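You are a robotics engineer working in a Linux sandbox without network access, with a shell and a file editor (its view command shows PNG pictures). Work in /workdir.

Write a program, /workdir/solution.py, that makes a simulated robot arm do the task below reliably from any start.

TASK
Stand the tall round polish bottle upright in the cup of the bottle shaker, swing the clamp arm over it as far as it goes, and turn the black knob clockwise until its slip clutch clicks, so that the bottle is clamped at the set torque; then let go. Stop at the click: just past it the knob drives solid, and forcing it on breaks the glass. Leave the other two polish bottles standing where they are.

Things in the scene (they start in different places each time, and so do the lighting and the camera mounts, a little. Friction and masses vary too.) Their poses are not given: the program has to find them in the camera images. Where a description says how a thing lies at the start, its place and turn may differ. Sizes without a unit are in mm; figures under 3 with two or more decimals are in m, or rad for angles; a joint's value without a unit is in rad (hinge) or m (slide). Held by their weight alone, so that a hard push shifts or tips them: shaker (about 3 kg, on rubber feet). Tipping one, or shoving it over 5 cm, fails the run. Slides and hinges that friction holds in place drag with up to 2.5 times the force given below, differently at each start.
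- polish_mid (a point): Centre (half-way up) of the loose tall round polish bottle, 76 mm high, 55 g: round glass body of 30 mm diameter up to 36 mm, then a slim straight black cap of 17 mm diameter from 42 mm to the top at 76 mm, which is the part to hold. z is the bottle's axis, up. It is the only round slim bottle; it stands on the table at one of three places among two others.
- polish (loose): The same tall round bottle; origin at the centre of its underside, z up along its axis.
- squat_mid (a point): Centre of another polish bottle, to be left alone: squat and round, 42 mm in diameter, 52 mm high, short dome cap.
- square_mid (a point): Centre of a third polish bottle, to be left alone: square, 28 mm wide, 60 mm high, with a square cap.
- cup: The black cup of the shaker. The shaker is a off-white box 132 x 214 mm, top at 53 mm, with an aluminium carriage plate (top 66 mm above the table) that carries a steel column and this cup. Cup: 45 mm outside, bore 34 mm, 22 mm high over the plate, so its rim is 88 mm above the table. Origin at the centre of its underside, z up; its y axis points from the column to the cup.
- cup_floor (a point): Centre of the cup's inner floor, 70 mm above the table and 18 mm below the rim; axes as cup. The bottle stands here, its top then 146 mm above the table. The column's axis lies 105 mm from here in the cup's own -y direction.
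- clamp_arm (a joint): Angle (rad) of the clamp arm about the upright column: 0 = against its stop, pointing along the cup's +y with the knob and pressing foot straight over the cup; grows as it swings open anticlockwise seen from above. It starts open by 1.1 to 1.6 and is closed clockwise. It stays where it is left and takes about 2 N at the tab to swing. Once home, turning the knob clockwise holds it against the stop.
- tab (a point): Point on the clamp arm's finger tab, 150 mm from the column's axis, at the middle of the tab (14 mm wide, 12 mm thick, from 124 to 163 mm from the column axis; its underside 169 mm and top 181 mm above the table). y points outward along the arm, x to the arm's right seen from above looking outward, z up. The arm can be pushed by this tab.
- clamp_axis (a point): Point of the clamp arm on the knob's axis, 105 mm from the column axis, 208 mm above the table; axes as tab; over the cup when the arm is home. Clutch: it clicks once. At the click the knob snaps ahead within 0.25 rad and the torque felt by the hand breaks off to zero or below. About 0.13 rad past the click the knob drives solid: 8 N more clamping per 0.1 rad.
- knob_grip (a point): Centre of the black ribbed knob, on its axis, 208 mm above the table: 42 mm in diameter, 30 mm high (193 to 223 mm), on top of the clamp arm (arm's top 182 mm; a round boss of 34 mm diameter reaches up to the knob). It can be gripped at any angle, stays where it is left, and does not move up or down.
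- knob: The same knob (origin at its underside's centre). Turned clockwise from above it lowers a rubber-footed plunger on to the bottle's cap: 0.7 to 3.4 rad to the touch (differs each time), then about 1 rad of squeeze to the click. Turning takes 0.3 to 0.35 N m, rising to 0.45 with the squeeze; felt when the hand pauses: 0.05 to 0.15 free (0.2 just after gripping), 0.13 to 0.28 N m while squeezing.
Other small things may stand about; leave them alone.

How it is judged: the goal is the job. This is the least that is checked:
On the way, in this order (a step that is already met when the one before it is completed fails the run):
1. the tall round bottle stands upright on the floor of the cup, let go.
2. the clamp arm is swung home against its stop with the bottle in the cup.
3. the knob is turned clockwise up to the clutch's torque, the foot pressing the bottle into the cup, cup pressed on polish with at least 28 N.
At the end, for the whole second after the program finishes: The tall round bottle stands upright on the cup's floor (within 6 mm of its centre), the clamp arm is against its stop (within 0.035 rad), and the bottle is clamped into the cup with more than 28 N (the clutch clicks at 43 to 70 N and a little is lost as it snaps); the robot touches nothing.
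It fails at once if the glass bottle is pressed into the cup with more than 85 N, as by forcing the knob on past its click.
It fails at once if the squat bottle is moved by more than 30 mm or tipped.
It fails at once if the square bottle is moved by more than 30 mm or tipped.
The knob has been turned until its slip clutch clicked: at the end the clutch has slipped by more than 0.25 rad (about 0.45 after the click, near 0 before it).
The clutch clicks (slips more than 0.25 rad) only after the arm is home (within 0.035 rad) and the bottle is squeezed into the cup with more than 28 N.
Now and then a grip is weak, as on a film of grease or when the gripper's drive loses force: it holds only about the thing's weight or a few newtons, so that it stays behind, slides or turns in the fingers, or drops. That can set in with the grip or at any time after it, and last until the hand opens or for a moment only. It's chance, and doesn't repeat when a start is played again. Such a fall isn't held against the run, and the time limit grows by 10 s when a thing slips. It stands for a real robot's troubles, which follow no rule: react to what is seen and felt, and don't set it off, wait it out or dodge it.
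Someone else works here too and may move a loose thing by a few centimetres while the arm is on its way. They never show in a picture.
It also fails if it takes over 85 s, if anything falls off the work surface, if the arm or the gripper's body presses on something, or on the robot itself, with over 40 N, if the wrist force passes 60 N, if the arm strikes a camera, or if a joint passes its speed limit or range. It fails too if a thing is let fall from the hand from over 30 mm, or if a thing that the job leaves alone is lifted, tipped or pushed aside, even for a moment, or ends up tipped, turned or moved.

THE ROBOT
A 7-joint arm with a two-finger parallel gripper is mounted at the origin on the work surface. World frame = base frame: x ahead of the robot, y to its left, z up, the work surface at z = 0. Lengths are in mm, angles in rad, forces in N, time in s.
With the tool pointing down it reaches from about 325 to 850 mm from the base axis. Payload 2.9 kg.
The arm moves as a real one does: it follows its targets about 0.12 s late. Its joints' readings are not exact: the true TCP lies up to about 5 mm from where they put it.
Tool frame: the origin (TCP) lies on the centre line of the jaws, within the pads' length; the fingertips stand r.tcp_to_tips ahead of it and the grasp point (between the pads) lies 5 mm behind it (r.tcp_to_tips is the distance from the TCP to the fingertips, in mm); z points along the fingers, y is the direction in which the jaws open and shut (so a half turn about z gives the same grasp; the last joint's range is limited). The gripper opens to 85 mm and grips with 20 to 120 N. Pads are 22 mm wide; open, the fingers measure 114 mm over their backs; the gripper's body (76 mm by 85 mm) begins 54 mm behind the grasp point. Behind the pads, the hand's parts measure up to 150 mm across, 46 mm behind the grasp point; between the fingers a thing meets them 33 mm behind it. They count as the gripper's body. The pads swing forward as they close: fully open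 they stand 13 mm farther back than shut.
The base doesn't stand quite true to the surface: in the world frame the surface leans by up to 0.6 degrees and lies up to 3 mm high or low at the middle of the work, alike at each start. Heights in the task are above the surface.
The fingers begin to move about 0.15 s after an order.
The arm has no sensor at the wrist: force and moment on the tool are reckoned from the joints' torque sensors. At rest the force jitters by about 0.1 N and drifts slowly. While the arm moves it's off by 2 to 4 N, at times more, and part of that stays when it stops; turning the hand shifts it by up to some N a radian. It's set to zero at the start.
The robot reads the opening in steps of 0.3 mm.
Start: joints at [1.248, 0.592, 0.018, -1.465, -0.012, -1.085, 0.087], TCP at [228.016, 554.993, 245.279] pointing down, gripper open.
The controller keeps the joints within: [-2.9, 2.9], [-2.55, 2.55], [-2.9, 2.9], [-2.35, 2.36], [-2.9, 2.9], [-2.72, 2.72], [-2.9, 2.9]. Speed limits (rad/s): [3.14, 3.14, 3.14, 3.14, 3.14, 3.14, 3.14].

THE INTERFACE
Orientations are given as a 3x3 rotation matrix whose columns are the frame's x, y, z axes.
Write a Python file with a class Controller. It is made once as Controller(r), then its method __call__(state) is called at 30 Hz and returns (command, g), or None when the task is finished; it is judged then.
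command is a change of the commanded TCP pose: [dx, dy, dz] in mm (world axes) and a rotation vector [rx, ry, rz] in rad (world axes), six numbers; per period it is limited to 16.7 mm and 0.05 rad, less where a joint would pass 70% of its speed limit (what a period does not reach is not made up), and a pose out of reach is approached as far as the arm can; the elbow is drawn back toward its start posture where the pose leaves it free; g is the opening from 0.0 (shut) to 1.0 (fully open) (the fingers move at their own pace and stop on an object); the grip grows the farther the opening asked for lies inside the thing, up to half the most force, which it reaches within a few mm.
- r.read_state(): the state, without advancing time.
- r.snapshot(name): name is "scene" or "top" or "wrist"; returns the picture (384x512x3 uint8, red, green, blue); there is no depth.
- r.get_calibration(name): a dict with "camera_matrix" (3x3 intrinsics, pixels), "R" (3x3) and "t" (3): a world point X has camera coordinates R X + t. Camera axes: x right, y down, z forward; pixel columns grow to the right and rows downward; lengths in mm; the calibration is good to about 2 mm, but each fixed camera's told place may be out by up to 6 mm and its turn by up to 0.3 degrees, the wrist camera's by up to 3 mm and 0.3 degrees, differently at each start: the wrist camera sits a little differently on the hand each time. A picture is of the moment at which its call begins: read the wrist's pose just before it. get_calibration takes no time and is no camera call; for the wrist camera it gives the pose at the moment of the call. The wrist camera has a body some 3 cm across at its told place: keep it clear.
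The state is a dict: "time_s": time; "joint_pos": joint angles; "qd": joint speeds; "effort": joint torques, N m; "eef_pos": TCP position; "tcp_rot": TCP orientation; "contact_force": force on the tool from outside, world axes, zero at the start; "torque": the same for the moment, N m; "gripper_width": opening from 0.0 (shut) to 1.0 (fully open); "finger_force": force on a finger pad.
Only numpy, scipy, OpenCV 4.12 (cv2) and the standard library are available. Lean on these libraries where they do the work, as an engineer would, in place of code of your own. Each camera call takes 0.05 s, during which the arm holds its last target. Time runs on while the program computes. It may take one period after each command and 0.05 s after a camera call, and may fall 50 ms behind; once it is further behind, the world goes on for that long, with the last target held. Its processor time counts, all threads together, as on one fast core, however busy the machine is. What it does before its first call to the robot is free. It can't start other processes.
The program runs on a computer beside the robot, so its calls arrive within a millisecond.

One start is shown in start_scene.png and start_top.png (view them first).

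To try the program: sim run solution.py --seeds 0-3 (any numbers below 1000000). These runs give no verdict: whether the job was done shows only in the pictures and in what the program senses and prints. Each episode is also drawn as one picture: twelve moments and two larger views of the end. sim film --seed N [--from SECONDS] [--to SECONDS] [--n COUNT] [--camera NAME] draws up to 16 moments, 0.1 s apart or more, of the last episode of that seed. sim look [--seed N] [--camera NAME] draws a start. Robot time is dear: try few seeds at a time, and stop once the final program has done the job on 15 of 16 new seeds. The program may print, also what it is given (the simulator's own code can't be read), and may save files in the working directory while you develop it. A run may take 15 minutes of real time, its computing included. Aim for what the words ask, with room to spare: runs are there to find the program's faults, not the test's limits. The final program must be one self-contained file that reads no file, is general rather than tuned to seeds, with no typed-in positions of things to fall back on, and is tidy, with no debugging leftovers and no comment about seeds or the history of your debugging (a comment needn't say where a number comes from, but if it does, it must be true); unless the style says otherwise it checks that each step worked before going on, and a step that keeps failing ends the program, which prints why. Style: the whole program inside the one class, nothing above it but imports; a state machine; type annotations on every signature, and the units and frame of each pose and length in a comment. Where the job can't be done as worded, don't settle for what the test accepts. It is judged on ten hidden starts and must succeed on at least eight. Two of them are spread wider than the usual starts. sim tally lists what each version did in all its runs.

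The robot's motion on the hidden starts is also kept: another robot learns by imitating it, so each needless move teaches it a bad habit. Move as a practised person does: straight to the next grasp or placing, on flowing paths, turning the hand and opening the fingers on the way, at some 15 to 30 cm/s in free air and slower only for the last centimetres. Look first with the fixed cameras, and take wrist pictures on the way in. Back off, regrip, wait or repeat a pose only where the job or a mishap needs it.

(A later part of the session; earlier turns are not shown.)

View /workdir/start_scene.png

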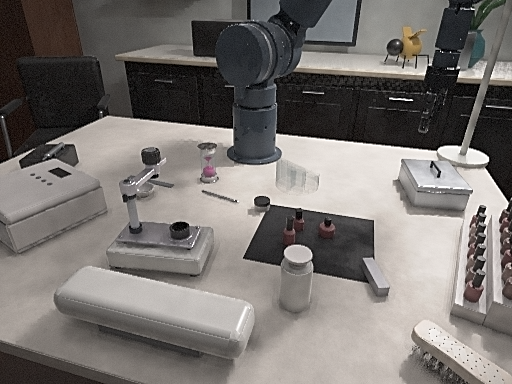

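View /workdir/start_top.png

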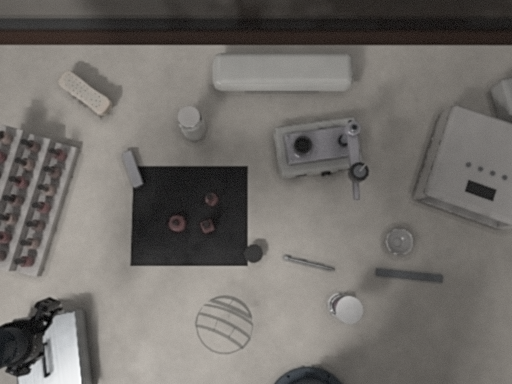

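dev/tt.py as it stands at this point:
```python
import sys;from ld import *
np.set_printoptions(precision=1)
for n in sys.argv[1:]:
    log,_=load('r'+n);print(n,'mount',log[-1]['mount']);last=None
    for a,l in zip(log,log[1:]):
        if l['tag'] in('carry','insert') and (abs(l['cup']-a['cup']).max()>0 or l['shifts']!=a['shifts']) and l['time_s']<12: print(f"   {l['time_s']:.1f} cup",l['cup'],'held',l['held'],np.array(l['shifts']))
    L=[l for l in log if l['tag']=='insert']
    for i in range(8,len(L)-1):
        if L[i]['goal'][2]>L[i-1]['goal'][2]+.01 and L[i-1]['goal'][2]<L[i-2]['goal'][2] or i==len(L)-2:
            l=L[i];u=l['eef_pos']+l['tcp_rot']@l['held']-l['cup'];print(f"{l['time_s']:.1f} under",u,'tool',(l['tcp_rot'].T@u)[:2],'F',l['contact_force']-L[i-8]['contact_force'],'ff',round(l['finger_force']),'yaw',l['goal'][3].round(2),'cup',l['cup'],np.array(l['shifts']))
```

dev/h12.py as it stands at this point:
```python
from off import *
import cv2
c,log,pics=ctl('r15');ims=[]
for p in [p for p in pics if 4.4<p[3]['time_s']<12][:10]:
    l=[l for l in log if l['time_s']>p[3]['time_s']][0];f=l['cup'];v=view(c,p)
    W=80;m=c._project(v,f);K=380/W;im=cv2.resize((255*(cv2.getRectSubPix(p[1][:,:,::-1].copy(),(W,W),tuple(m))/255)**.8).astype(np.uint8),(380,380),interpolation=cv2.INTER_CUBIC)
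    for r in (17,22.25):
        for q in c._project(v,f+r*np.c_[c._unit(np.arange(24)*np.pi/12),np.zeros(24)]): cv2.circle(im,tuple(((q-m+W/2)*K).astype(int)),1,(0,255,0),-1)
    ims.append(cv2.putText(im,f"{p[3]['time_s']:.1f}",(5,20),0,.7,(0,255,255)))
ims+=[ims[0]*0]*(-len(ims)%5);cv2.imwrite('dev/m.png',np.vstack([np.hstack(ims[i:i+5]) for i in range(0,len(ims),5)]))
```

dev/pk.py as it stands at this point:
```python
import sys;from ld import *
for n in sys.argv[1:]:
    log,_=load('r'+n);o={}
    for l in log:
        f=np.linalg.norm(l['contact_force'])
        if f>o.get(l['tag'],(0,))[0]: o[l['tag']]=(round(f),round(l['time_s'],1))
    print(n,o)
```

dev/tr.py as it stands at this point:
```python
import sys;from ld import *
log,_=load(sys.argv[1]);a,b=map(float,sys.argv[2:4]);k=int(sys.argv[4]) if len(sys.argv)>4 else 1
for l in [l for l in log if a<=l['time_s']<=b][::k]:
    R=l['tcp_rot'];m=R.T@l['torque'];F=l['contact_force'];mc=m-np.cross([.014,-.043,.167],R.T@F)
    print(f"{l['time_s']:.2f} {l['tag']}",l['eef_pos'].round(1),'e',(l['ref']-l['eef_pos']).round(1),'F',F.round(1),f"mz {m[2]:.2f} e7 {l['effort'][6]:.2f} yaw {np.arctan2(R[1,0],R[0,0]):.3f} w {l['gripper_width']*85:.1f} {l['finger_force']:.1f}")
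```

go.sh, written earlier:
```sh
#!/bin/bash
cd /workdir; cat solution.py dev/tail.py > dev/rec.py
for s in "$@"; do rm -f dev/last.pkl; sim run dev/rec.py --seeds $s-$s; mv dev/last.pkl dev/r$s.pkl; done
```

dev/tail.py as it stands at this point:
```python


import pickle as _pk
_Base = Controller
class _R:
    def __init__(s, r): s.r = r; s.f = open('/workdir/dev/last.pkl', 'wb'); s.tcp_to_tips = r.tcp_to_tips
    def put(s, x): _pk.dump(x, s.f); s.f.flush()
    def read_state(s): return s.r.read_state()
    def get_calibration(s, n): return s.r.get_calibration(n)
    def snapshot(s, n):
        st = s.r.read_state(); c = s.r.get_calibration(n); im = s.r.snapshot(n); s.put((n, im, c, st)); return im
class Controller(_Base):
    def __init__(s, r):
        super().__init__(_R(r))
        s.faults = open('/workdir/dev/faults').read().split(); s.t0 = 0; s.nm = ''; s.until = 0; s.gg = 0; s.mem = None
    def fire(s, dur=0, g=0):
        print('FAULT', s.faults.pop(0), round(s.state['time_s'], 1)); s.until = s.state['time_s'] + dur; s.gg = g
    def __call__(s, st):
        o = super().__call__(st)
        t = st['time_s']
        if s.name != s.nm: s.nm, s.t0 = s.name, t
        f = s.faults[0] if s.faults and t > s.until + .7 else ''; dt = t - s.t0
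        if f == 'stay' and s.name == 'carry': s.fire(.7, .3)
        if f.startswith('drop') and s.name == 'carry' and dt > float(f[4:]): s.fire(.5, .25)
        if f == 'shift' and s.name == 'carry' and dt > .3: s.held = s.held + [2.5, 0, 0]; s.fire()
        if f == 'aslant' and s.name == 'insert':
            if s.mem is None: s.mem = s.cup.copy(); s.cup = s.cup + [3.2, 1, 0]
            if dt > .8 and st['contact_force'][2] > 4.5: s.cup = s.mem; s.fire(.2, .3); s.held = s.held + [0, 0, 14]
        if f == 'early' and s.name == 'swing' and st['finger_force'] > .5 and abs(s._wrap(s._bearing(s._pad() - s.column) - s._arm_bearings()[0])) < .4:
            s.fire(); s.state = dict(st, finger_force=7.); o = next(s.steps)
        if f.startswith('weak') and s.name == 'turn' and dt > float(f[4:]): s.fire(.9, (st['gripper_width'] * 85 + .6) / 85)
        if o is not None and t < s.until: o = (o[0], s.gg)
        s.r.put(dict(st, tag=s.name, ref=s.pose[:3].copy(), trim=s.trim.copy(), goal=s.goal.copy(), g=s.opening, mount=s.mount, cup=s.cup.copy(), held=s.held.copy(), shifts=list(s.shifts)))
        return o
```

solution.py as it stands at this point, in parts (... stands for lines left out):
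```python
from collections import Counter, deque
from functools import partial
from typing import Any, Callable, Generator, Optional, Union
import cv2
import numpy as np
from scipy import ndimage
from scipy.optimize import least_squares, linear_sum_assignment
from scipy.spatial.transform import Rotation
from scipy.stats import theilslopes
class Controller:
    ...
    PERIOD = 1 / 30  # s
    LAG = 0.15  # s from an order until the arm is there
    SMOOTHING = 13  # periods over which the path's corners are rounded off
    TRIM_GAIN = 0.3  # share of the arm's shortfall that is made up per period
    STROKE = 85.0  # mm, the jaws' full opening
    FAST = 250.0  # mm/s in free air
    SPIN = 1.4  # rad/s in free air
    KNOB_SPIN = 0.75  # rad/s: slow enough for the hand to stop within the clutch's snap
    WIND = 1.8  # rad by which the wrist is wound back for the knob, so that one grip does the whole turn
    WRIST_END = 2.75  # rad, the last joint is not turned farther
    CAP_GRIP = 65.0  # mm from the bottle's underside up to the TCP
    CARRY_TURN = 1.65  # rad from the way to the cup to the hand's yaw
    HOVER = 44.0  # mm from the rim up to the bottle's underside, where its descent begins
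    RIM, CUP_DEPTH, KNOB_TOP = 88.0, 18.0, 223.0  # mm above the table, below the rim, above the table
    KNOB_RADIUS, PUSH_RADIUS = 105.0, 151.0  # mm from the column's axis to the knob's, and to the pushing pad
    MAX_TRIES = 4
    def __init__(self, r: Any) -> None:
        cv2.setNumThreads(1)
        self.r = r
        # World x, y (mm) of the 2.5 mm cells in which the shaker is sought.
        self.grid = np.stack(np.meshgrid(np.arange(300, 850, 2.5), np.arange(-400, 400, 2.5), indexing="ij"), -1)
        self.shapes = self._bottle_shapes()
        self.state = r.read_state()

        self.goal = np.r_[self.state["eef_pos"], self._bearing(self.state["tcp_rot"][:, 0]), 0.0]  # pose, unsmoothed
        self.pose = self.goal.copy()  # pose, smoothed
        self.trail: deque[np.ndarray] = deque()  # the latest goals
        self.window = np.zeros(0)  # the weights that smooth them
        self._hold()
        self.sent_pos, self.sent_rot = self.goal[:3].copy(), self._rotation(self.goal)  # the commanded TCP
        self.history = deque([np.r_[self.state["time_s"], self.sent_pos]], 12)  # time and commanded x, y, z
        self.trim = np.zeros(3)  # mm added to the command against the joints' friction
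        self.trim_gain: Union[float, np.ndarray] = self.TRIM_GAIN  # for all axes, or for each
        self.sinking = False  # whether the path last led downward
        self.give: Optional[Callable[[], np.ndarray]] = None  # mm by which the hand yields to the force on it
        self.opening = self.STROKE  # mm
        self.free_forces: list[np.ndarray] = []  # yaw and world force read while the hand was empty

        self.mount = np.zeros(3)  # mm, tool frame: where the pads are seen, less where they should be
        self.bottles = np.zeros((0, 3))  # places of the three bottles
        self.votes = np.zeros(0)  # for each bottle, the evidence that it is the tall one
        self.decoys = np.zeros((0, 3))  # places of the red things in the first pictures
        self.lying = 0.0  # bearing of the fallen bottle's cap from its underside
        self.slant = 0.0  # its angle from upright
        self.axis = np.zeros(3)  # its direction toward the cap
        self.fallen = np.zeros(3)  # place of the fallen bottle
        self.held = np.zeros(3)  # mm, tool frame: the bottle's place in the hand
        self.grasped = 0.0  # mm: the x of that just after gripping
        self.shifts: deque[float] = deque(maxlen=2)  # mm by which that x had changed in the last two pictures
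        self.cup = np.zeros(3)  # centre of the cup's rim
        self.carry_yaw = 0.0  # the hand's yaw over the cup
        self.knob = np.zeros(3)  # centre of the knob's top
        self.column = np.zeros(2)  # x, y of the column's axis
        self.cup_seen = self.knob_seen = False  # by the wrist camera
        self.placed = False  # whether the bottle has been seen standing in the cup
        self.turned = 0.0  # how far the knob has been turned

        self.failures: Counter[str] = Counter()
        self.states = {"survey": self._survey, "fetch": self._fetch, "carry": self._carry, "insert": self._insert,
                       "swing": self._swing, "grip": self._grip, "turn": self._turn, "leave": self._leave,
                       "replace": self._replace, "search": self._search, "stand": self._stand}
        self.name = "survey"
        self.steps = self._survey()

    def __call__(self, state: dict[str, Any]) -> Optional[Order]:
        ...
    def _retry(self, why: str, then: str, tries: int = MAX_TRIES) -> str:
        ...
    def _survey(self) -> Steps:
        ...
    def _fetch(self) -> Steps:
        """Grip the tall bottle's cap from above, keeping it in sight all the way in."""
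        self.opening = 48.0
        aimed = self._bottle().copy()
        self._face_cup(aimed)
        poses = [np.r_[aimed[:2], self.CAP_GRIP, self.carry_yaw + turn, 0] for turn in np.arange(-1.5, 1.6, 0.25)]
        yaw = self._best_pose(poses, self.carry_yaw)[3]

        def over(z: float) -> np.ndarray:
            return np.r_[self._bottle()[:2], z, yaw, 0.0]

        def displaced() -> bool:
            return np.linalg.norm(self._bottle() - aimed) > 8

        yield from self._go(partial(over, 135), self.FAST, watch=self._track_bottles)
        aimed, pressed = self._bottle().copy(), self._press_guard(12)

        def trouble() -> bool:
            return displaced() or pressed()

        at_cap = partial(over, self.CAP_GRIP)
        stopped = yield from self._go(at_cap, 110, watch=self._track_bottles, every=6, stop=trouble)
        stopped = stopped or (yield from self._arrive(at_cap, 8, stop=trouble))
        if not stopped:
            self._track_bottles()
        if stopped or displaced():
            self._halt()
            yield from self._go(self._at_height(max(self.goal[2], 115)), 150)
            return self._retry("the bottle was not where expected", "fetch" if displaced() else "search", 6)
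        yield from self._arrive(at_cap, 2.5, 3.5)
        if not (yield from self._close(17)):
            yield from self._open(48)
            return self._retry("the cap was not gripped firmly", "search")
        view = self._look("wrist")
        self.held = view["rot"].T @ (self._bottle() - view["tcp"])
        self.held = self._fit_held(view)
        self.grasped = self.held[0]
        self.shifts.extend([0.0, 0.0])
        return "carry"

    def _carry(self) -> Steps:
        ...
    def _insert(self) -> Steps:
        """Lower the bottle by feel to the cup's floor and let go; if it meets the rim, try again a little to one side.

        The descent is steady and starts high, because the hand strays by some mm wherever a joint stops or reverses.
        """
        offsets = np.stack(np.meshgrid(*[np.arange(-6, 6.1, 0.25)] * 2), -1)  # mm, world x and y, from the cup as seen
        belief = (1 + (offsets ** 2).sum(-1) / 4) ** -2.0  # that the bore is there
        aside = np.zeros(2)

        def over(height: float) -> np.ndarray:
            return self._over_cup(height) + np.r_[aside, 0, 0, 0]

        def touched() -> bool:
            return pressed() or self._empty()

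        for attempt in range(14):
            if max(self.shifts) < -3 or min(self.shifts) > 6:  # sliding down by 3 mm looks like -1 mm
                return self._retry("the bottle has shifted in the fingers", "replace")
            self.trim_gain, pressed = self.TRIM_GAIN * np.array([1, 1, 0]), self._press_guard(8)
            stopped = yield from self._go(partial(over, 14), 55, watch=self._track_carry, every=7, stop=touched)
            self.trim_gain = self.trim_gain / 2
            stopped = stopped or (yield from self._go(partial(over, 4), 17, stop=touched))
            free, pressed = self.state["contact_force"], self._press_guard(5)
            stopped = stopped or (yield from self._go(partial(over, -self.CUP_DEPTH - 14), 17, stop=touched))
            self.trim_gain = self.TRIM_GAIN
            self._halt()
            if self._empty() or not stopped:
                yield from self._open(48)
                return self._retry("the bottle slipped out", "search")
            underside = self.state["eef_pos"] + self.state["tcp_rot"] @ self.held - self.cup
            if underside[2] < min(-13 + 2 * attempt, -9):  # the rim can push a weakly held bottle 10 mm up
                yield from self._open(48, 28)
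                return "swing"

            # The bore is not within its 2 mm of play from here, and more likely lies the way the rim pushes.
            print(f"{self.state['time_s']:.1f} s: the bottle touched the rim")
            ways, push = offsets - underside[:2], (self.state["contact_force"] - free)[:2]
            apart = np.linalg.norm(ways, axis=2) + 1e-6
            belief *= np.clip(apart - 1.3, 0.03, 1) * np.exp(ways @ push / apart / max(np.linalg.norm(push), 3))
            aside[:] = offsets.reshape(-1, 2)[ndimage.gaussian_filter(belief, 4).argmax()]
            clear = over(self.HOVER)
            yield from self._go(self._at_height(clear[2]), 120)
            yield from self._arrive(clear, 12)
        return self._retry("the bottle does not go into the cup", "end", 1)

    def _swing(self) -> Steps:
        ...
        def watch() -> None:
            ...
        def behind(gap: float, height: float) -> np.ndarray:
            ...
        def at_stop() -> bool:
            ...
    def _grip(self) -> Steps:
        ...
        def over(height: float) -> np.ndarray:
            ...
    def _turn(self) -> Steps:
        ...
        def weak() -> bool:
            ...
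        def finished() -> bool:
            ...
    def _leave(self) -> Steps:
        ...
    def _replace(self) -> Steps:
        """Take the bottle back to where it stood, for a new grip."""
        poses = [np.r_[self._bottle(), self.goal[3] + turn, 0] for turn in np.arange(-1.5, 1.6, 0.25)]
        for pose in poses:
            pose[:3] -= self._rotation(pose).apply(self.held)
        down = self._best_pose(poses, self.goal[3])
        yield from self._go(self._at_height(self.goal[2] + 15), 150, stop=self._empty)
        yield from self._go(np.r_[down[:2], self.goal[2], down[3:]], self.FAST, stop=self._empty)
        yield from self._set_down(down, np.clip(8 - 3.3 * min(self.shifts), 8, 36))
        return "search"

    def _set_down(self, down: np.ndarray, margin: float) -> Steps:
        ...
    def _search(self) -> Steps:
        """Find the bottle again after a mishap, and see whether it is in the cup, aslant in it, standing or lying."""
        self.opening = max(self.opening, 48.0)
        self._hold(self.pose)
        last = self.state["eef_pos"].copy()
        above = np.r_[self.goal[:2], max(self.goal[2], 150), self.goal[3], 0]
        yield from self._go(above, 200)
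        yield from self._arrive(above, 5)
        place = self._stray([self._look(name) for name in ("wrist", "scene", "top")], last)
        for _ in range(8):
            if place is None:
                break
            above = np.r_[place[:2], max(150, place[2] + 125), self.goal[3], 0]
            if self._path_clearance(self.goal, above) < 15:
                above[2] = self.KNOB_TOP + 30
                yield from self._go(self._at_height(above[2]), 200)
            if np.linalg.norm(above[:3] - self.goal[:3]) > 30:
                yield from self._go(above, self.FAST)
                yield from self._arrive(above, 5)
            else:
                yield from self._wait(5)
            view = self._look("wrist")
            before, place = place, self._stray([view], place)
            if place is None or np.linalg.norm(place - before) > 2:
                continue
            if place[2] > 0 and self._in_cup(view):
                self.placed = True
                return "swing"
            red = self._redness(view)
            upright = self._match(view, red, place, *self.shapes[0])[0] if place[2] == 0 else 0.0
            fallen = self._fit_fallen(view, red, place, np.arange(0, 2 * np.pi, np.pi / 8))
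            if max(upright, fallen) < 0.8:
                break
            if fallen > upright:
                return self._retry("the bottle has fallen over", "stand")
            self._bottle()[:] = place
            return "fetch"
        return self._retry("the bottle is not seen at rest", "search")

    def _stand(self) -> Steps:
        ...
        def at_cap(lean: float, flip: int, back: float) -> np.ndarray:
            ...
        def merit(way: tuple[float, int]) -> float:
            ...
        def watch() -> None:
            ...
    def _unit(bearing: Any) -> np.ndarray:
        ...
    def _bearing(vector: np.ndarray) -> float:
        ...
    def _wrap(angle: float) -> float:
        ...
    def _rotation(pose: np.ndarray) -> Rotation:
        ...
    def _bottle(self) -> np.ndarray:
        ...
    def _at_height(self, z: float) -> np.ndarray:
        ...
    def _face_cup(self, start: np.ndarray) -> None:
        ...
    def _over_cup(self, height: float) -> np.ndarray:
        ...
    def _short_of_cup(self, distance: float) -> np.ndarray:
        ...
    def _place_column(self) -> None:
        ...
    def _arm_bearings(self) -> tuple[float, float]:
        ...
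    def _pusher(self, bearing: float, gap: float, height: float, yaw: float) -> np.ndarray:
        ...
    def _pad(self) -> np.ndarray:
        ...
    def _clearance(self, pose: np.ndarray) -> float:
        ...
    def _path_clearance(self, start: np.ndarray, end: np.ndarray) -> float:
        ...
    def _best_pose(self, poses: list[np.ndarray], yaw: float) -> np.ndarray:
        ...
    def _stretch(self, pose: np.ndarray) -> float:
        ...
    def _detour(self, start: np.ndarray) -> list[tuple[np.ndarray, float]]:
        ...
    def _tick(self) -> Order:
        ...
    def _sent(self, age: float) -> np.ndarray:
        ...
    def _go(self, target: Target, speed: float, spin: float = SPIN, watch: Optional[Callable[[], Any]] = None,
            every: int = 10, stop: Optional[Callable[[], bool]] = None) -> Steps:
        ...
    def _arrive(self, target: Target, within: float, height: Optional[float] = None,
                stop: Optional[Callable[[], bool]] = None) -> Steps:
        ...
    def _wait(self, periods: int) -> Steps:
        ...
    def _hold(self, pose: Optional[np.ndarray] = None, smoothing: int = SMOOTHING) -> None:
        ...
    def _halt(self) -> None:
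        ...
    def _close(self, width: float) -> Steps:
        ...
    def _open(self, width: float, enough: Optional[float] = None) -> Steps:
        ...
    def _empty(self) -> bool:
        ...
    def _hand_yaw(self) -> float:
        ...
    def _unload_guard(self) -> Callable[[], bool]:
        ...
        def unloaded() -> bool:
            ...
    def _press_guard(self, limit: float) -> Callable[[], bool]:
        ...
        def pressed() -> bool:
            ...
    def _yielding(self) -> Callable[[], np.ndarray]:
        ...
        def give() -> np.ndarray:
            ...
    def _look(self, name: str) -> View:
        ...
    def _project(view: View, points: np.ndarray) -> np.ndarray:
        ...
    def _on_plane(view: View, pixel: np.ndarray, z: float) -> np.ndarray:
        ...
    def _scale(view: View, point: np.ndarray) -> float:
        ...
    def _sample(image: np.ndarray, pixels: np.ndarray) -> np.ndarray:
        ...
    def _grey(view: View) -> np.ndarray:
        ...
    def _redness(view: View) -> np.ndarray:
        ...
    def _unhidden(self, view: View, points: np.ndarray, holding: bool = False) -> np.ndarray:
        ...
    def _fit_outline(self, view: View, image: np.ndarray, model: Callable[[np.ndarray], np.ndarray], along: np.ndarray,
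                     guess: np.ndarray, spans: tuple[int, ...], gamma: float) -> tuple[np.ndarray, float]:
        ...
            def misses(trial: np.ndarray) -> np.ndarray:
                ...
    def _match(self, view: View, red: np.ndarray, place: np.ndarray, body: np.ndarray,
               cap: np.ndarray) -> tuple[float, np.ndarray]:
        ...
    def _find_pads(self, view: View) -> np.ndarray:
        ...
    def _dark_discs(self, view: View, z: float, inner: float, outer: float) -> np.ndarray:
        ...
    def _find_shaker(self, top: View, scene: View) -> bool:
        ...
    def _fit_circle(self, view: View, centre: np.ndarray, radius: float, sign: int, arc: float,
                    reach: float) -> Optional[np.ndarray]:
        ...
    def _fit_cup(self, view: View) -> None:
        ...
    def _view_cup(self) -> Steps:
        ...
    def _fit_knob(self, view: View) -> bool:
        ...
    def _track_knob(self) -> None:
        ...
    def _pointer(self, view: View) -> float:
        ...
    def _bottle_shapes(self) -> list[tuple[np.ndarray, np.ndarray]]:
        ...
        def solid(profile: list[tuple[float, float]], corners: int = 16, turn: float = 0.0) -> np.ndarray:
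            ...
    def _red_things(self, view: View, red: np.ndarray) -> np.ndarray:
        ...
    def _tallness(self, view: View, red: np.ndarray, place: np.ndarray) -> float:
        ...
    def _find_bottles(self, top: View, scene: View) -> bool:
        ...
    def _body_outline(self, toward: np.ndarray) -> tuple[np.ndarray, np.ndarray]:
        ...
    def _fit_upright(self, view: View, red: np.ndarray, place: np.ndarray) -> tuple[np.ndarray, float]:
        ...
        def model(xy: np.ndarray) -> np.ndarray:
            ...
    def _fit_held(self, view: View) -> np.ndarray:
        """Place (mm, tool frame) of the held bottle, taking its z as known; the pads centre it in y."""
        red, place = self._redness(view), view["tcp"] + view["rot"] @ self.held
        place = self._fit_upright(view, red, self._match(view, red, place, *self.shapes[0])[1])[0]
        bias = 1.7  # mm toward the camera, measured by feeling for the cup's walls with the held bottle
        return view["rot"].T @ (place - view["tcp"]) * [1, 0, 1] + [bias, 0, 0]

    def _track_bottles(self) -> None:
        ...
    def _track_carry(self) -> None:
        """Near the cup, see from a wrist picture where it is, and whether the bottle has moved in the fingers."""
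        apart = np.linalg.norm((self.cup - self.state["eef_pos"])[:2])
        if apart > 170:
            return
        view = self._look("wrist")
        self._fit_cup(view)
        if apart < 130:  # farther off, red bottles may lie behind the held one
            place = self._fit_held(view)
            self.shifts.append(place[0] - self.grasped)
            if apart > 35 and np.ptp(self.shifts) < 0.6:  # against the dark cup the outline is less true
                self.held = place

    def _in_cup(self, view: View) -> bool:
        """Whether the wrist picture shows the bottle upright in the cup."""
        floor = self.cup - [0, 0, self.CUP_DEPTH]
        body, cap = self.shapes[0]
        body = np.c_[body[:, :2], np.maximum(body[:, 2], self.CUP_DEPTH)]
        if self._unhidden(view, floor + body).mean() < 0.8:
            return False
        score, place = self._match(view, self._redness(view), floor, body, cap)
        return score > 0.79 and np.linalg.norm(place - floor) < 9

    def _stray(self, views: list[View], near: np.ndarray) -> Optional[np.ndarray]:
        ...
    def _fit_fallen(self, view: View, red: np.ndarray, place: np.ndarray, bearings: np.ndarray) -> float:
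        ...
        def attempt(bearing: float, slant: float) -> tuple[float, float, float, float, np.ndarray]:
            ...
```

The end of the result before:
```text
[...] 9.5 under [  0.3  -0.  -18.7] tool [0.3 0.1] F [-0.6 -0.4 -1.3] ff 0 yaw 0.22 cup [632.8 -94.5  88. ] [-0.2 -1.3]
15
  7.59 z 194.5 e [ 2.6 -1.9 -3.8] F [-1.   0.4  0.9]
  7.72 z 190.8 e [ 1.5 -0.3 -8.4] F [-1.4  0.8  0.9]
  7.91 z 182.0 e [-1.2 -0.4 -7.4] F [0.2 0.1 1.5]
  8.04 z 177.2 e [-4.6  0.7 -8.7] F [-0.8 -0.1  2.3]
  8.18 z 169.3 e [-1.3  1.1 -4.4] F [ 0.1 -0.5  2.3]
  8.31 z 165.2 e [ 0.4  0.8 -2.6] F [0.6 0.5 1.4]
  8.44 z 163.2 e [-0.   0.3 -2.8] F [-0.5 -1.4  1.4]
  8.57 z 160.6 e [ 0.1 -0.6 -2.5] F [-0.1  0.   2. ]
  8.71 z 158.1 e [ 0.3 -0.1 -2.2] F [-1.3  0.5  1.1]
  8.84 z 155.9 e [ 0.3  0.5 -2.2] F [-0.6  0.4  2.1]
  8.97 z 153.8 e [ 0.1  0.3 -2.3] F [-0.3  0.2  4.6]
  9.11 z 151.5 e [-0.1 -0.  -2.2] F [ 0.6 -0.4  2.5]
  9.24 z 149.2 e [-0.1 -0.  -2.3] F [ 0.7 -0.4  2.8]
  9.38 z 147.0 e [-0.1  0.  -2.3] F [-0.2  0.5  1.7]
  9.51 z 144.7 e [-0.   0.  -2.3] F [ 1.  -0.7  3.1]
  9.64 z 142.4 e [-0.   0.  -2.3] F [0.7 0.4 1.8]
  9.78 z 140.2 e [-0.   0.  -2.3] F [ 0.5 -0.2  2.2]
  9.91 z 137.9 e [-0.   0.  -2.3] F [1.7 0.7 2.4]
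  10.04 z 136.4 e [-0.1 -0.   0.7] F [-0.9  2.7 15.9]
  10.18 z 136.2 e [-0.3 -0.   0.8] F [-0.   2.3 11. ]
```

```bash
cd /workdir && awk 'length>120{print FNR": "$0}' solution.py; sim run solution.py --seeds 200-205 | grep -v "printed" | sed 's/(forces smoothed.*limit)//'
```

```text
seed 200: ran (38.8 s, 0.18 s of it while the program computed)
  peaks : {'wrist_N': 12.41, 'joint_speed': 0.16}
    7.4 s: the bottle touched the rim
    9.7 s: the bottle touched the rim
    12.0 s: the bottle touched the rim
    14.3 s: the bottle touched the rim
    16.5 s: the bottle touched the rim
    18.7 s: the bottle touched the rim
    21.0 s: the bottle touched the rim
    23.3 s: the bottle touched the rim
    25.6 s: the bottle touched the rim
    27.9 s: the bottle touched the rim
    30.2 s: the bottle touched the rim
    32.4 s: the bottle touched the rim
    34.7 s: the bottle touched the rim
    36.9 s: the bottle touched the rim
    37.5 s: the bottle does not go into the cup; giving up
seed 201: ran (25.37 s, 0.07 s of it while the program computed)
  peaks : {'wrist_N': 25.67, 'joint_speed': 0.33}
    18.9 s: the knob needs a new grip; trying again
    done: the clutch clicked after 3.1 rad
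seed 202: ran (23.79 s, 0.23 s of it while the program computed)
  peaks : {'wrist_N': 23.6, 'joint_speed': 0.39}
    done: the clutch clicked after 3.0 rad
seed 203: ran (22.53 s, 0.05 s of it while the program computed)
  peaks : {'wrist_N': 15.97, 'joint_speed': 0.37}; upsets: ['polish was moved 23 mm at 1.4 s']
    1.8 s: the bottle was not where expected; trying again
    done: the clutch clicked after 1.9 rad
seed 204: ran (22.77 s, 0.14 s of it while the program computed)
  peaks : {'wrist_N': 15.68, 'joint_speed': 0.34}
    done: the clutch clicked after 3.7 rad
seed 205: ran (25.66 s, 0.21 s of it while the program computed)
  peaks : {'wrist_N': 16.35, 'joint_speed': 0.33}; upsets: ['polish was moved 21 mm at 1.8 s']
    2.4 s: the bottle was not where expected; trying again
    done: the clutch clicked after 3.8 rad
seed 200 drawn, picture: /workdir/pics/film_65_200.png
seed 201 drawn, picture: /workdir/pics/film_65_201.png
seed 202 drawn, picture: /workdir/pics/film_65_202.png
seed 203 drawn, picture: /workdir/pics/film_65_203.png
seed 204 drawn, picture: /workdir/pics/film_65_204.png
seed 205 drawn, picture: /workdir/pics/film_65_205.png
6 run
```

```bash
cd /workdir && dev/go.sh 200 > dev/o.txt; grep -v "1 run\|drawn\|printed" dev/o.txt | cut -c1-170; python3 dev/tt.py 200; sed -i "s/ctl('r15')/ctl('r'+sys.argv[1])/" dev/h12.py; python3 dev/h12.py 200
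```

View /workdir/pics/film_65_200.png

View /workdir/dev/m.png

```text
seed 200: ran (22.65 s, 0.12 s of it while the program computed)
  peaks (forces smoothed over 0.04 s; joint_speed as a share of its limit): {'wrist_N': 24.48, 'joint_speed': 0.34}
    done: the clutch clicked after 2.8 rad
200 mount [ 0.1 -2.   1. ]
   3.5 cup [622.5 -47.5  88. ] held [ 1.7  0.  63.8] [0. 0.]
   5.3 cup [629.5 -43.7  88. ] held [ 1.4  0.  63.8] [ 0.  -0.3]
   5.7 cup [629.6 -43.1  88. ] held [ 1.4  0.  63.8] [-0.3 -0.3]
   5.9 cup [628.9 -42.2  88. ] held [ 1.5  0.  63.8] [-0.3 -0.2]
   6.2 cup [629.1 -42.5  88. ] held [ 1.5  0.  63.8] [-0.2 -0.1]
   6.5 cup [628.4 -41.5  88. ] held [ 1.5  0.  63.8] [-0.1 -1.8]
8.7 under [  0.1   0.  -15.9] tool [0.1 0.1] F [-1.9  0.3  9.9] ff 59 yaw 0.64 cup [628.4 -41.5  88. ] [-0.1 -1.8]
8.9 under [  0.2  -0.  -16.7] tool [0.2 0.1] F [0.5 0.6 1.3] ff 0 yaw 0.64 cup [628.4 -41.5  88. ] [-0.1 -1.8]
```

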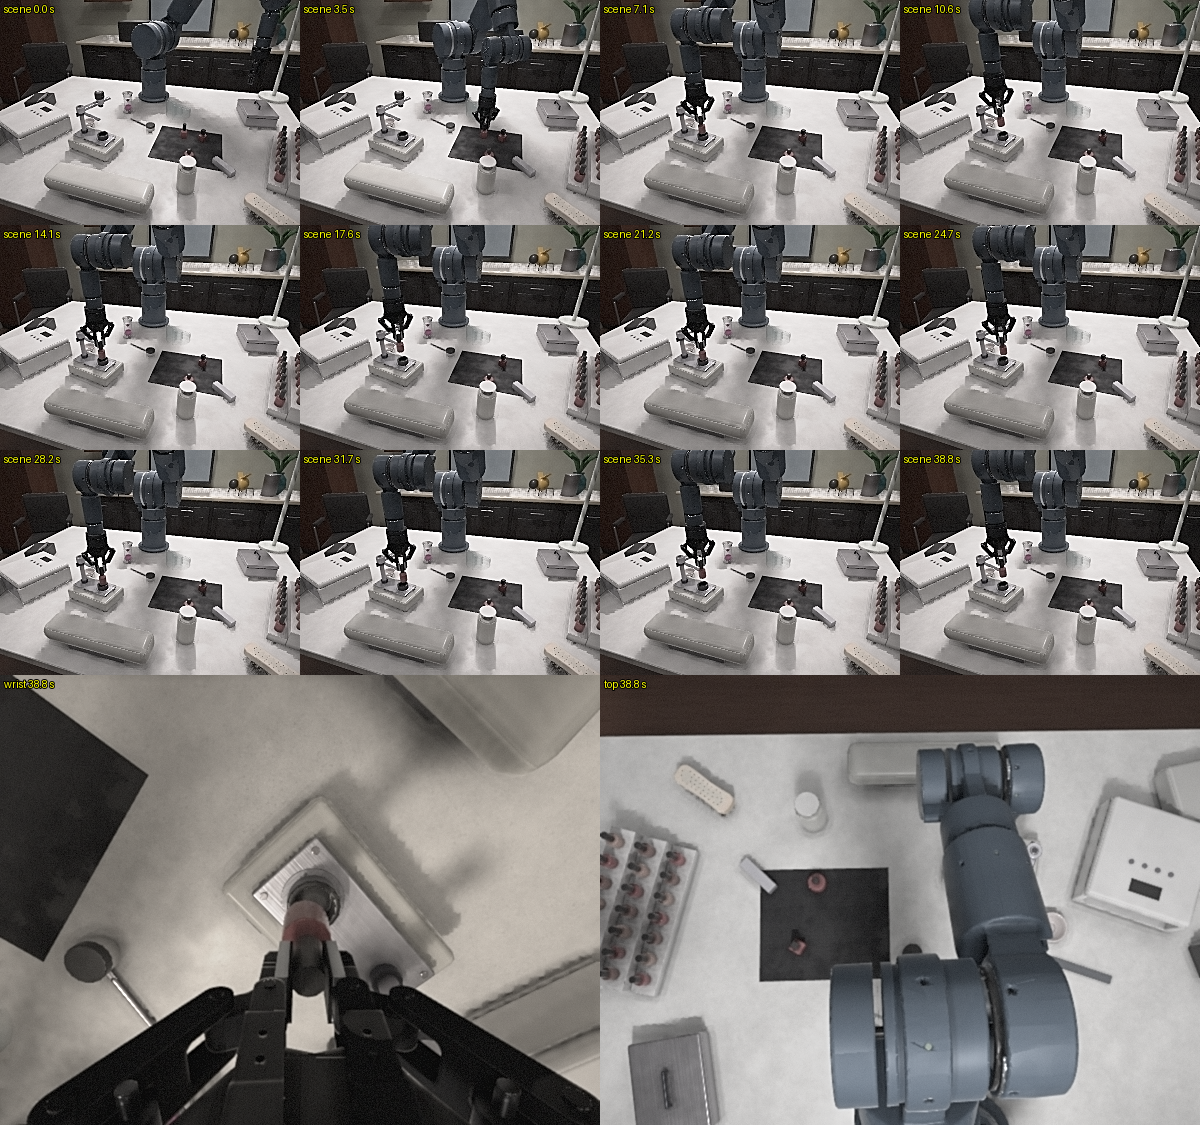

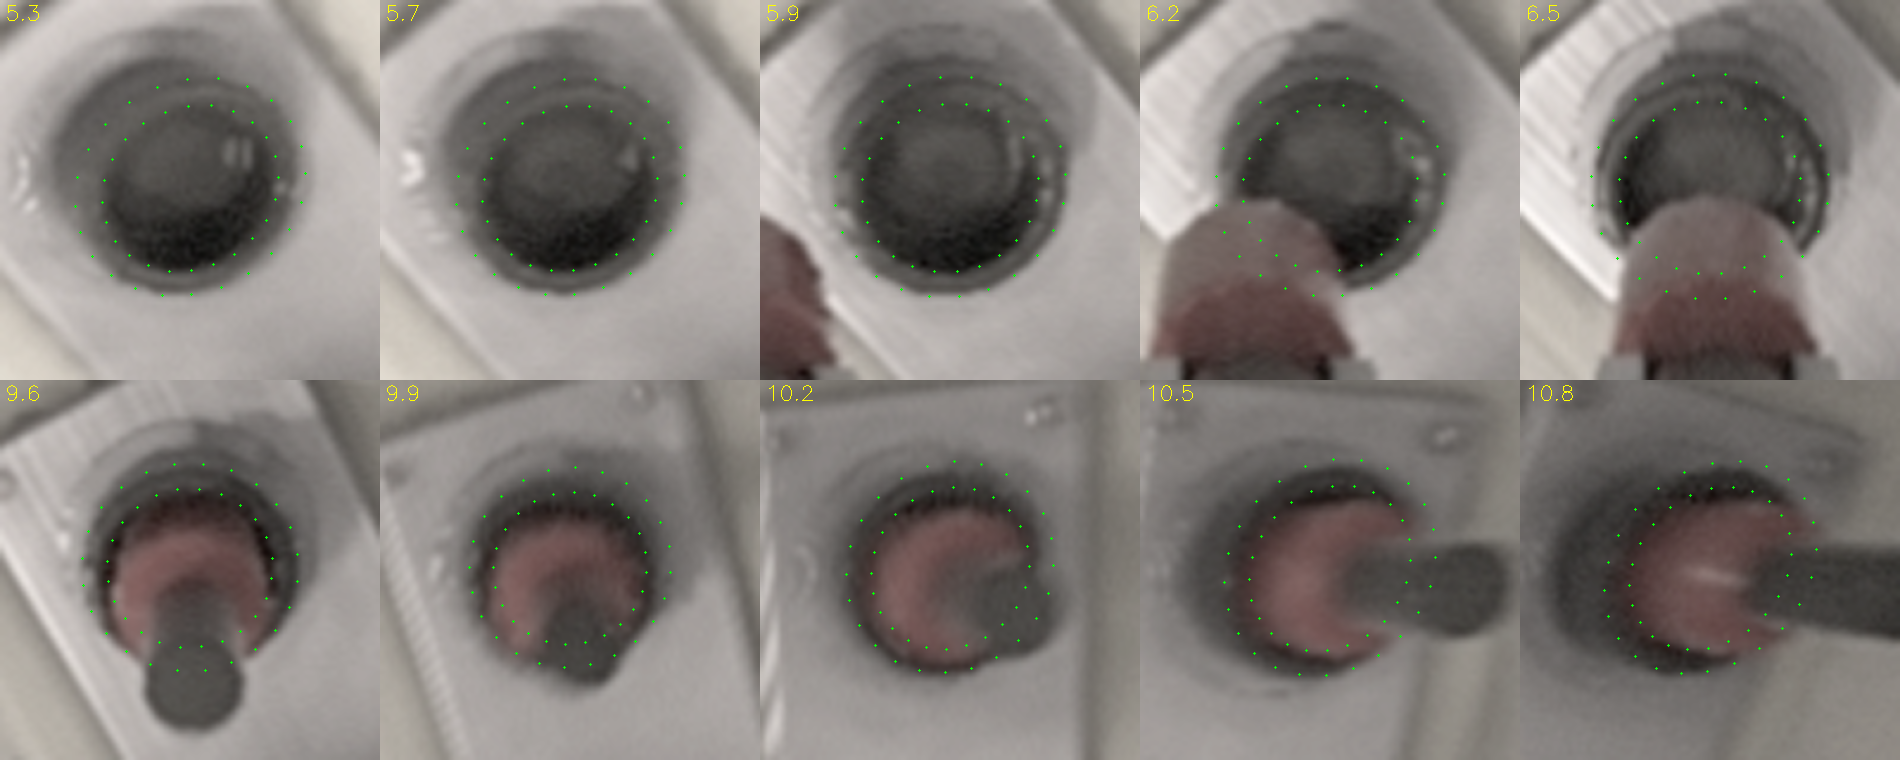

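```bash
cd /workdir && python3 - <<'E'
s=open('solution.py').read()
def rep(a,b):
    global s
    assert s.count(a)==1,(s.count(a),a);s=s.replace(a,b)
def cut(a,b,new):
    global s
    i=s.index(a);j=s.index(b,i) if b else len(s);s=s[:i]+new+s[j:]
cut('        if apart < 130:','    def _in_cup','''        if not 35 < apart < 130:
            return  # the dark cup, or red bottles, may lie behind the held one
        before, self.shift = self.shift, self._fit_held(view)[0] - self.grasped[0]
        if abs(self.shift - before) > 0.6:
            return  # two pictures must agree
        if self.shift > 1.0:  # the camera looks past the bottle aslant, so one that slides down seems to come closer
            eye = view["rot"].T @ (view["eye"] - view["tcp"]) - self.grasped
            self.held = self.grasped + [0, 0, -eye[2] * self.shift / (eye[0] - 13 - self.shift)]
        else:
            self.held = self.grasped + [self.shift, 0, 0]

''')
rep('''view["tcp"] + view["rot"] @ self.held
        place = self._fit_upright''','''view["tcp"] + view["rot"] @ self.grasped
        place = self._fit_upright''')
rep("Place (mm, tool frame) of the held bottle, taking its z as known; the pads centre it in y.","Place (mm, tool frame) of the held bottle, if its z is as it was gripped; the pads centre it in y.")
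cut('        self.held = view["rot"].T @ (self._bottle()','        return "carry"','''        self.grasped = view["rot"].T @ (self._bottle() - view["tcp"])
        self.grasped = self.held = self._fit_held(view)
        self.shift = 0.0
''')
cut('        self.held = np.zeros(3)','        self.cup = np.zeros(3)','''        self.grasped = np.zeros(3)  # mm, tool frame: the bottle's place when it was gripped
        self.held = np.zeros(3)  # mm, tool frame: its place now
        self.shift = 0.0  # mm by which it seemed to have moved along the tool's x in the last picture
''')
cut('        for attempt in range(14):','            self.trim_gain, pressed','        for _ in range(5):\n')
rep("            if underside[2] < min(-13 + 2 * attempt, -9):  # the rim can push a weakly held bottle 10 mm up\n","            if underside[2] < -12.5:  # the rim can push a weakly held bottle up to 10 mm into the hand\n")
rep('''                return "swing"

            # The bore''','''                return "swing"
            if not -4.5 < underside[2] < 6:
                return self._retry("the bottle has shifted in the fingers", "replace")

            # The bore''')
rep('return self._retry("the bottle does not go into the cup", "end", 1)','return self._retry("the bottle does not go into the cup", "replace", 3)')
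rep('''        yield from self._go(self._at_height(self.goal[2] + 15), 150, stop=self._empty)
''','''        yield from self._go(self._at_height(self._over_cup(self.HOVER)[2]), 120, stop=self._empty)
''')
rep('self._set_down(down, np.clip(8 - 3.3 * min(self.shifts), 8, 36))','self._set_down(down, 24)')
rep('self._go(partial(over, 135), self.FAST','self._go(partial(over, np.clip(self.goal[2], 110, 135)), self.FAST')
rep('''            self._halt()
            yield from self._go(self._at_height(max(self.goal[2], 115)), 150)
''','''            if self.state["eef_pos"][2] < 120:  # the fingers are too low to be steered on
                self._halt()
                yield from self._go(self._at_height(max(self.goal[2], 115)), 150)
''')
open('solution.py','w').write(s)
t=open('dev/tail.py').read()
t=t.replace('shifts=list(s.shifts)','shifts=[s.shift]').replace("s.grasped += 4; s.fire()\n        if f == 'aslant'","s.grasped = s.held = s.grasped - [0, 0, 10]; s.fire()\n        if f == 'aslant'").replace("s.held = s.held + [0, 3.5, 16]; s.grasped += 4;","s.held = s.held + [-3.5, 1, 16];").replace("        if f == 'early'","        if f == 'odd' and s.name == 'insert': s.held = s.held - [0, 0, 8]; s.fire()\n        if f == 'early'")
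open('dev/tail.py','w').write(t)
E
grep -n "shifts\b" solution.py; awk 'length>120{print FNR": "$0}' solution.py; echo shift > dev/faults; dev/go.sh 203 > dev/o.txt;  echo odd aslant > dev/faults; dev/go.sh 205 >> dev/o.txt; grep -v "1 run\|printed" dev/o.txt | cut -c1-170; python3 dev/tt.py 203 205; python3 dev/pk.py 203 205; python3 dev/tr.py r203 1.4 3.8 4 | cut -c1-70
```

```text
894:        nearly made of rings. Speed smears a picture and shifts it, so the latest one, taken most slowly, counts alone.
906:            shifts = np.stack(np.meshgrid(depths, steps, [0.0]), -1).reshape(-1, 1, 3) @ view["rot"].T
907:            tries = centre + shifts * [1, 1, 0]
seed 203: ran (23.07 s, 0.24 s of it while the program computed)
  peaks (forces smoothed over 0.04 s; joint_speed as a share of its limit): {'wrist_N': 20.25, 'joint_speed': 0.37}; upsets: ['polish was moved 23 mm at 1.6 s']
    2.0 s: the bottle was not where expected; trying again
    FAULT shift 3.8
    done: the clutch clicked after 1.9 rad
seed 203 drawn, picture: /workdir/pics/film_67_203.png
seed 205: ran (43.97 s, 0.15 s of it while the program computed)
  peaks (forces smoothed over 0.04 s; joint_speed as a share of its limit): {'wrist_N': 19.81, 'joint_speed': 0.33}; upsets: ['polish was moved 21 mm at 1.8 s']
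    2.4 s: the bottle was not where expected; trying again
    FAULT odd 6.9
    FAULT aslant 7.6
    9.5 s: the bottle has shifted in the fingers; trying again
    24.4 s: the bottle touched the rim
    done: the clutch clicked after 3.8 rad
seed 205 drawn, picture: /workdir/pics/film_68_205.png
203 mount [-1.4 -0.9  3. ]
   5.8 cup [625.1 -90.5  88. ] held [ 2.2  0.  52.9] [0.]
   6.0 cup [625.5 -90.3  88. ] held [ 2.2  0.  52.9] [2.9]
   6.3 cup [625.5 -89.4  88. ] held [ 2.2  0.  62.4] [3.1]
   6.5 cup [625.8 -89.2  88. ] held [ 2.2  0.  61.9] [3.]
   7.1 cup [625.6 -88.9  88. ] held [ 2.2  0.  61.9] [3.]
9.9 under [ -0.1  -0.1 -26. ] tool [-0.1 -0. ] F [-0.7  2.4 14.2] ff 61 yaw 0.5 cup [625.6 -88.9  88. ] [3.]
10.1 under [ -0.   -0.  -26.7] tool [0. 0.] F [-0.6  1.8  6.5] ff 4 yaw 0.5 cup [625.6 -88.9  88. ] [3.]
205 mount [ 2.  -2.8 -0.9]
   6.0 cup [ 697.5 -134.5   88. ] held [ 3.1  0.  64. ] [0.1]
   6.2 cup [ 697.4 -133.6   88. ] held [ 2.7  0.  64. ] [-0.3]
   6.4 cup [ 697.5 -133.1   88. ] held [ 3.  0. 64.] [-0.]
   7.1 cup [ 697.1 -132.4   88. ] held [ 3.  0. 56.] [-0.]
7.6 under [-3.2 -3.2 -0.2] tool [-4.4  1. ] F [ 1.2 -0.2  1.3] ff 58 yaw 0.58 cup [ 697.1 -132.4   88. ] [-0.]
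23.1 under [-3.2  4.1 41.8] tool [-0.6 -5.2] F [ 2.   1.2 -1.3] ff 58 yaw 0.57 cup [ 696.9 -133.    88. ] [-0.1]
24.4 under [-0.1 -0.5  1.7] tool [-0.4  0.4] F [0.6 1.8 5.1] ff 59 yaw 0.57 cup [ 696.7 -132.6   88. ] [-0.1]
28.0 under [  1.   -0.2 -15.8] tool [0.7 0.7] F [ 0.   1.  11.8] ff 60 yaw 0.57 cup [ 696.7 -132.6   88. ] [-0.1]
28.2 under [  1.1  -0.2 -16.5] tool [0.8 0.7] F [-0.2 -0.3  0.2] ff 0 yaw 0.57 cup [ 696.7 -132.6   88. ] [-0.1]
203 {'fetch': (6, 1.7), 'carry': (7, 3.6), 'insert': (17, 9.9), 'swing': (9, 14.8), 'grip': (10, 15.0), 'turn': (20, 19.0), 'leave': (4, 21.6), 'end': (2, 21.8)}
205 {'fetch': (5, 2.6), 'carry': (10, 4.1), 'insert': (14, 28.0), 'replace': (16, 16.9), 'search': (4, 17.6), 'swing': (12, 33.0), 'grip': (11, 33.0), 'turn': (21, 37.1), 'leave': (4, 42.0), 'end': (1, 42.7)}
1.43 fetch [328.7 462.1 188.4] e [ 23.4 -22.9 -17. ] F [-2.4  1.3  0.2
1.61 fetch [358.4 432.4 170.5] e [ 16.6 -14.2 -11.2] F [-0.5 -0.4 -2.6
1.74 fetch [373.6 421.4 162.5] e [ 24.2 -23.8 -15.2] F [-2.3  2.1 -0. 
1.88 fetch [397.1 399.6 150.4] e [ 18.5 -17.6 -14.4] F [-2.7  2.   0.1
2.06 fetch [417.2 379.1 135.4] e [  3.8  -1.3 -11.2] F [-2.2  0.6  0.7
2.19 fetch [424.  376.7 127.5] e [ -6.9   9.4 -13.2] F [-0.5  0.4  0.5
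2.38 fetch [418.6 382.5 111.9] e [-6.2 12.7 -7. ] F [-2.   0.  -0.6] m
2.51 fetch [412.4 392.4 104.9] e [ -0.9   4.7 -13.6] F [-2.3  0.4 -0.6
2.69 fetch [409.5 399.6  91. ] e [  1.6  -2.1 -13.9] F [-1.6 -0.5  1.9
2.83 fetch [410.  403.4  78.9] e [  0.9  -5.5 -11.5] F [-1.2  0.9  0.7
3.01 fetch [408.6 398.3  64.7] e [ 2.3 -0.3  0.4] F [-1.8  1.5 -1.3] m
3.14 fetch [411.7 396.9  64.7] e [-0.7  0.7  0.3] F [-2.5  2.5 -0.6] m
3.27 fetch [412.7 396.5  64.2] e [-1.6  0.7  0.8] F [-1.9  1.8 -1. ] m
3.41 fetch [411.8 394.8  62.9] e [-0.7  2.4  2.1] F [-1.   0.2 -1.6] m
3.59 carry [412.1 394.9  62.8] e [-1.1  2.3  3.1] F [-0.3  0.3  3.4] m
3.73 carry [411.7 395.5  63.3] e [-0.7  1.6 12.4] F [-1.5  0.2 -3.4] m
```

```bash
cd /workdir; echo > dev/faults; python3 dev/tr.py r203 8 10.2 2 | head -80; cat dev/tail.py | head -120
```

```bash
cd /workdir; sed -n 1,560p solution.py
```

```bash
cd /workdir; sed -n 560,1100p solution.py
```

```text
8.03 insert [623.5 -90.  155.1] e [ 0.2  0.1 -1.7] F [-1.1  1.  -0.7] mz -0.07 e7 0.91 yaw 0.496 w 16.3 16.8
8.09 insert [623.5 -90.  153.9] e [ 0.2  0.1 -1.7] F [-0.9 -0.6 -1.3] mz -0.10 e7 0.91 yaw 0.496 w 16.3 16.8
8.16 insert [623.5 -90.  152.8] e [ 0.2  0.  -1.7] F [-0.6 -0.  -0.7] mz -0.06 e7 0.90 yaw 0.495 w 16.3 16.8
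8.22 insert [623.6 -89.9 151.7] e [ 0.1  0.  -1.7] F [-2.   1.2 -1.1] mz -0.16 e7 0.99 yaw 0.495 w 16.3 16.8
8.29 insert [623.6 -89.9 150.6] e [ 0.1  0.  -1.7] F [-2.5  1.   0.5] mz -0.22 e7 1.04 yaw 0.495 w 16.3 16.8
8.36 insert [623.7 -89.9 149.4] e [ 0.   0.  -1.7] F [-2.3  1.4  0.3] mz -0.18 e7 1.00 yaw 0.495 w 16.3 16.8
8.43 insert [623.7 -89.9 148.3] e [ 0.  -0.  -1.7] F [-1.8  0.3  0.6] mz -0.18 e7 1.01 yaw 0.495 w 16.3 16.8
8.49 insert [623.6 -89.9 147.1] e [ 0.  -0.  -1.7] F [-1.7  1.   0.4] mz -0.14 e7 0.96 yaw 0.495 w 16.3 16.8
8.56 insert [623.6 -89.9 146. ] e [ 0.   0.  -1.7] F [-2.4  1.   0.3] mz -0.21 e7 1.01 yaw 0.495 w 16.3 16.8
8.62 insert [623.6 -89.9 144.9] e [ 0.   0.  -1.7] F [-1.   0.1  0. ] mz -0.11 e7 0.91 yaw 0.495 w 16.3 16.8
8.69 insert [623.7 -89.9 143.7] e [ 0.   0.  -1.7] F [-1.4 -0.  -0.2] mz -0.16 e7 0.98 yaw 0.495 w 16.3 16.8
8.76 insert [623.7 -89.9 142.6] e [ 0.   0.  -1.7] F [-1.4  0.7 -1.6] mz -0.13 e7 0.94 yaw 0.495 w 16.3 16.8
8.82 insert [623.7 -89.9 141.5] e [ 0.   0.  -1.7] F [-2.1  1.1 -1. ] mz -0.17 e7 0.99 yaw 0.495 w 16.3 16.8
8.89 insert [623.7 -89.9 140.3] e [ 0.   0.  -1.7] F [-2.4  1.2 -0.6] mz -0.20 e7 1.02 yaw 0.495 w 16.3 16.8
8.96 insert [623.7 -89.9 139.2] e [ 0.   0.  -1.7] F [-2.2  1.8 -0.2] mz -0.15 e7 0.99 yaw 0.495 w 16.3 16.8
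9.03 insert [623.7 -89.9 138.1] e [ 0.   0.  -1.7] F [-1.8  0.8 -0.9] mz -0.16 e7 0.97 yaw 0.495 w 16.3 16.8
9.09 insert [623.7 -89.9 136.9] e [ 0.   0.  -1.7] F [-1.3  0.7 -0.4] mz -0.12 e7 0.94 yaw 0.495 w 16.3 16.8
9.16 insert [623.7 -89.9 135.8] e [ 0.   0.  -1.7] F [-2.   1.4 -1.2] mz -0.15 e7 0.97 yaw 0.495 w 16.3 16.8
9.22 insert [623.7 -89.9 134.7] e [ 0.   0.  -1.7] F [-1.6  1.3 -0.7] mz -0.13 e7 0.95 yaw 0.495 w 16.3 16.8
9.29 insert [623.8 -89.9 133.7] e [-0.1 -0.  -1.8] F [-2.4  1.4  1.2] mz -0.18 e7 1.00 yaw 0.495 w 16.3 16.9
9.36 insert [623.8 -89.9 132.7] e [-0.1 -0.1 -1.9] F [-1.8  2.3  2. ] mz -0.08 e7 0.90 yaw 0.495 w 16.3 16.8
9.43 insert [623.8 -89.9 131.5] e [-0.1 -0.  -1.9] F [-1.7  1.7  2.9] mz -0.09 e7 0.92 yaw 0.495 w 16.3 16.8
9.49 insert [623.7 -89.9 130.3] e [-0.   0.  -1.8] F [-1.7  1.3  2.9] mz -0.12 e7 0.96 yaw 0.495 w 16.3 16.8
9.56 insert [623.7 -89.9 129.1] e [ 0.   0.  -1.8] F [-2.2  1.   2.1] mz -0.17 e7 0.97 yaw 0.495 w 16.3 16.8
9.62 insert [623.6 -89.9 127.9] e [ 0.1  0.  -1.7] F [-2.3  0.1  1.4] mz -0.20 e7 1.01 yaw 0.495 w 16.3 16.8
9.69 insert [623.6 -89.9 126.8] e [ 0.1  0.  -1.7] F [-3.3  0.6  0.9] mz -0.28 e7 1.13 yaw 0.495 w 16.3 16.8
9.76 insert [623.6 -89.9 125.6] e [ 0.1  0.  -1.7] F [-2.4  0.7  1. ] mz -0.20 e7 1.03 yaw 0.495 w 16.3 16.7
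9.82 insert [623.6 -89.9 124.5] e [ 0.   0.  -1.7] F [-1.3 -0.2  1. ] mz -0.14 e7 0.93 yaw 0.495 w 16.3 16.6
9.89 insert [624. -90. 124.] e [-0.3  0.1  1.3] F [-2.9  2.1  8.1] mz -0.12 e7 0.93 yaw 0.495 w 15.4 58.2
9.96 insert [624.  -90.  123.9] e [-0.3  0.1  1.4] F [-4.4  3.9 13.5] mz -0.12 e7 0.90 yaw 0.495 w 15.4 58.5
10.03 insert [624.1 -90.  123.8] e [-0.4  0.1  1.5] F [-1.8  1.7  2.8] mz -0.08 e7 0.88 yaw 0.495 w 16.9 1.9
10.09 insert [623.8 -89.8 123. ] e [-0.1 -0.1  2.3] F [-2.5  0.5  2.1] mz -0.23 e7 1.03 yaw 0.495 w 26.2 1.1
10.16 swing [623.8 -89.8 123.1] e [-0.1 -0.1  2.6] F [-2.4 -0.3 -0.2] mz -0.24 e7 1.05 yaw 0.495 w 36.0 0.0


import pickle as _pk
_Base = Controller
class _R:
    def __init__(s, r): s.r = r; s.f = open('/workdir/dev/last.pkl', 'wb'); s.tcp_to_tips = r.tcp_to_tips
    def put(s, x): _pk.dump(x, s.f); s.f.flush()
    def read_state(s): return s.r.read_state()
    def get_calibration(s, n): return s.r.get_calibration(n)
    def snapshot(s, n):
        st = s.r.read_state(); c = s.r.get_calibration(n); im = s.r.snapshot(n); s.put((n, im, c, st)); return im
class Controller(_Base):
    def __init__(s, r):
        super().__init__(_R(r))
        s.faults = open('/workdir/dev/faults').read().split(); s.t0 = 0; s.nm = ''; s.until = 0; s.gg = 0; s.mem = None
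    def fire(s, dur=0, g=0):
        print('FAULT', s.faults.pop(0), round(s.state['time_s'], 1)); s.until = s.state['time_s'] + dur; s.gg = g
    def __call__(s, st):
        o = super().__call__(st)
        t = st['time_s']
        if s.name != s.nm: s.nm, s.t0 = s.name, t
        f = s.faults[0] if s.faults and t > s.until + .7 else ''; dt = t - s.t0
        if f == 'stay' and s.name == 'carry': s.fire(.7, .3)
        if f.startswith('drop') and s.name == 'carry' and dt > float(f[4:]): s.fire(.5, .25)
        if f == 'shift' and s.name == 'carry' and dt > .3: s.grasped = s.held = s.grasped - [0, 0, 10]; s.fire()
        if f == 'aslant' and s.name == 'insert': s.held = s.held + [-3.5, 1, 16]; s.fire()
        if f == 'odd' and s.name == 'insert': s.held = s.held - [0, 0, 8]; s.fire()
        if f == 'early' and s.name == 'swing' and st['finger_force'] > .5 and abs(s._wrap(s._bearing(s._pad() - s.column) - s._arm_bearings()[0])) < .4:
            s.fire(); s.state = dict(st, finger_force=7.); o = next(s.steps)
        if f.startswith('weak') and s.name == 'turn' and dt > float(f[4:]): s.fire(.9, (st['gripper_width'] * 85 + 2.4) / 85)
        if o is not None and t < s.until: o = (o[0], s.gg)
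        s.r.put(dict(st, tag=s.name, ref=s.pose[:3].copy(), trim=s.trim.copy(), goal=s.goal.copy(), g=s.opening, mount=s.mount, cup=s.cup.copy(), held=s.held.copy(), shifts=[s.shift]))
        return o
    def _open(s, width, enough=None):
        if enough == 28 and 'probe' in s.faults:
            yield from s._go(s._at_height(s.goal[2] + 6), 15); yield from s._wait(15)
            s.name = 'probe'; c = s.goal.copy(); s.trim_gain = .15
            for k in range(4):
                d = s._unit(s.carry_yaw + [0, np.pi, np.pi / 2, -np.pi / 2][k]); f0 = s.state['contact_force'][:2]
                yield from s._go(c + np.r_[6 * d, 0, 0, 0], 4, stop=lambda: (f0 - s.state['contact_force'][:2]) @ d > 4.5)
                yield from s._wait(3); s._hold(c); yield from s._wait(14)
            s.name = 'end'; yield None
        yield from super()._open(width, enough)
```

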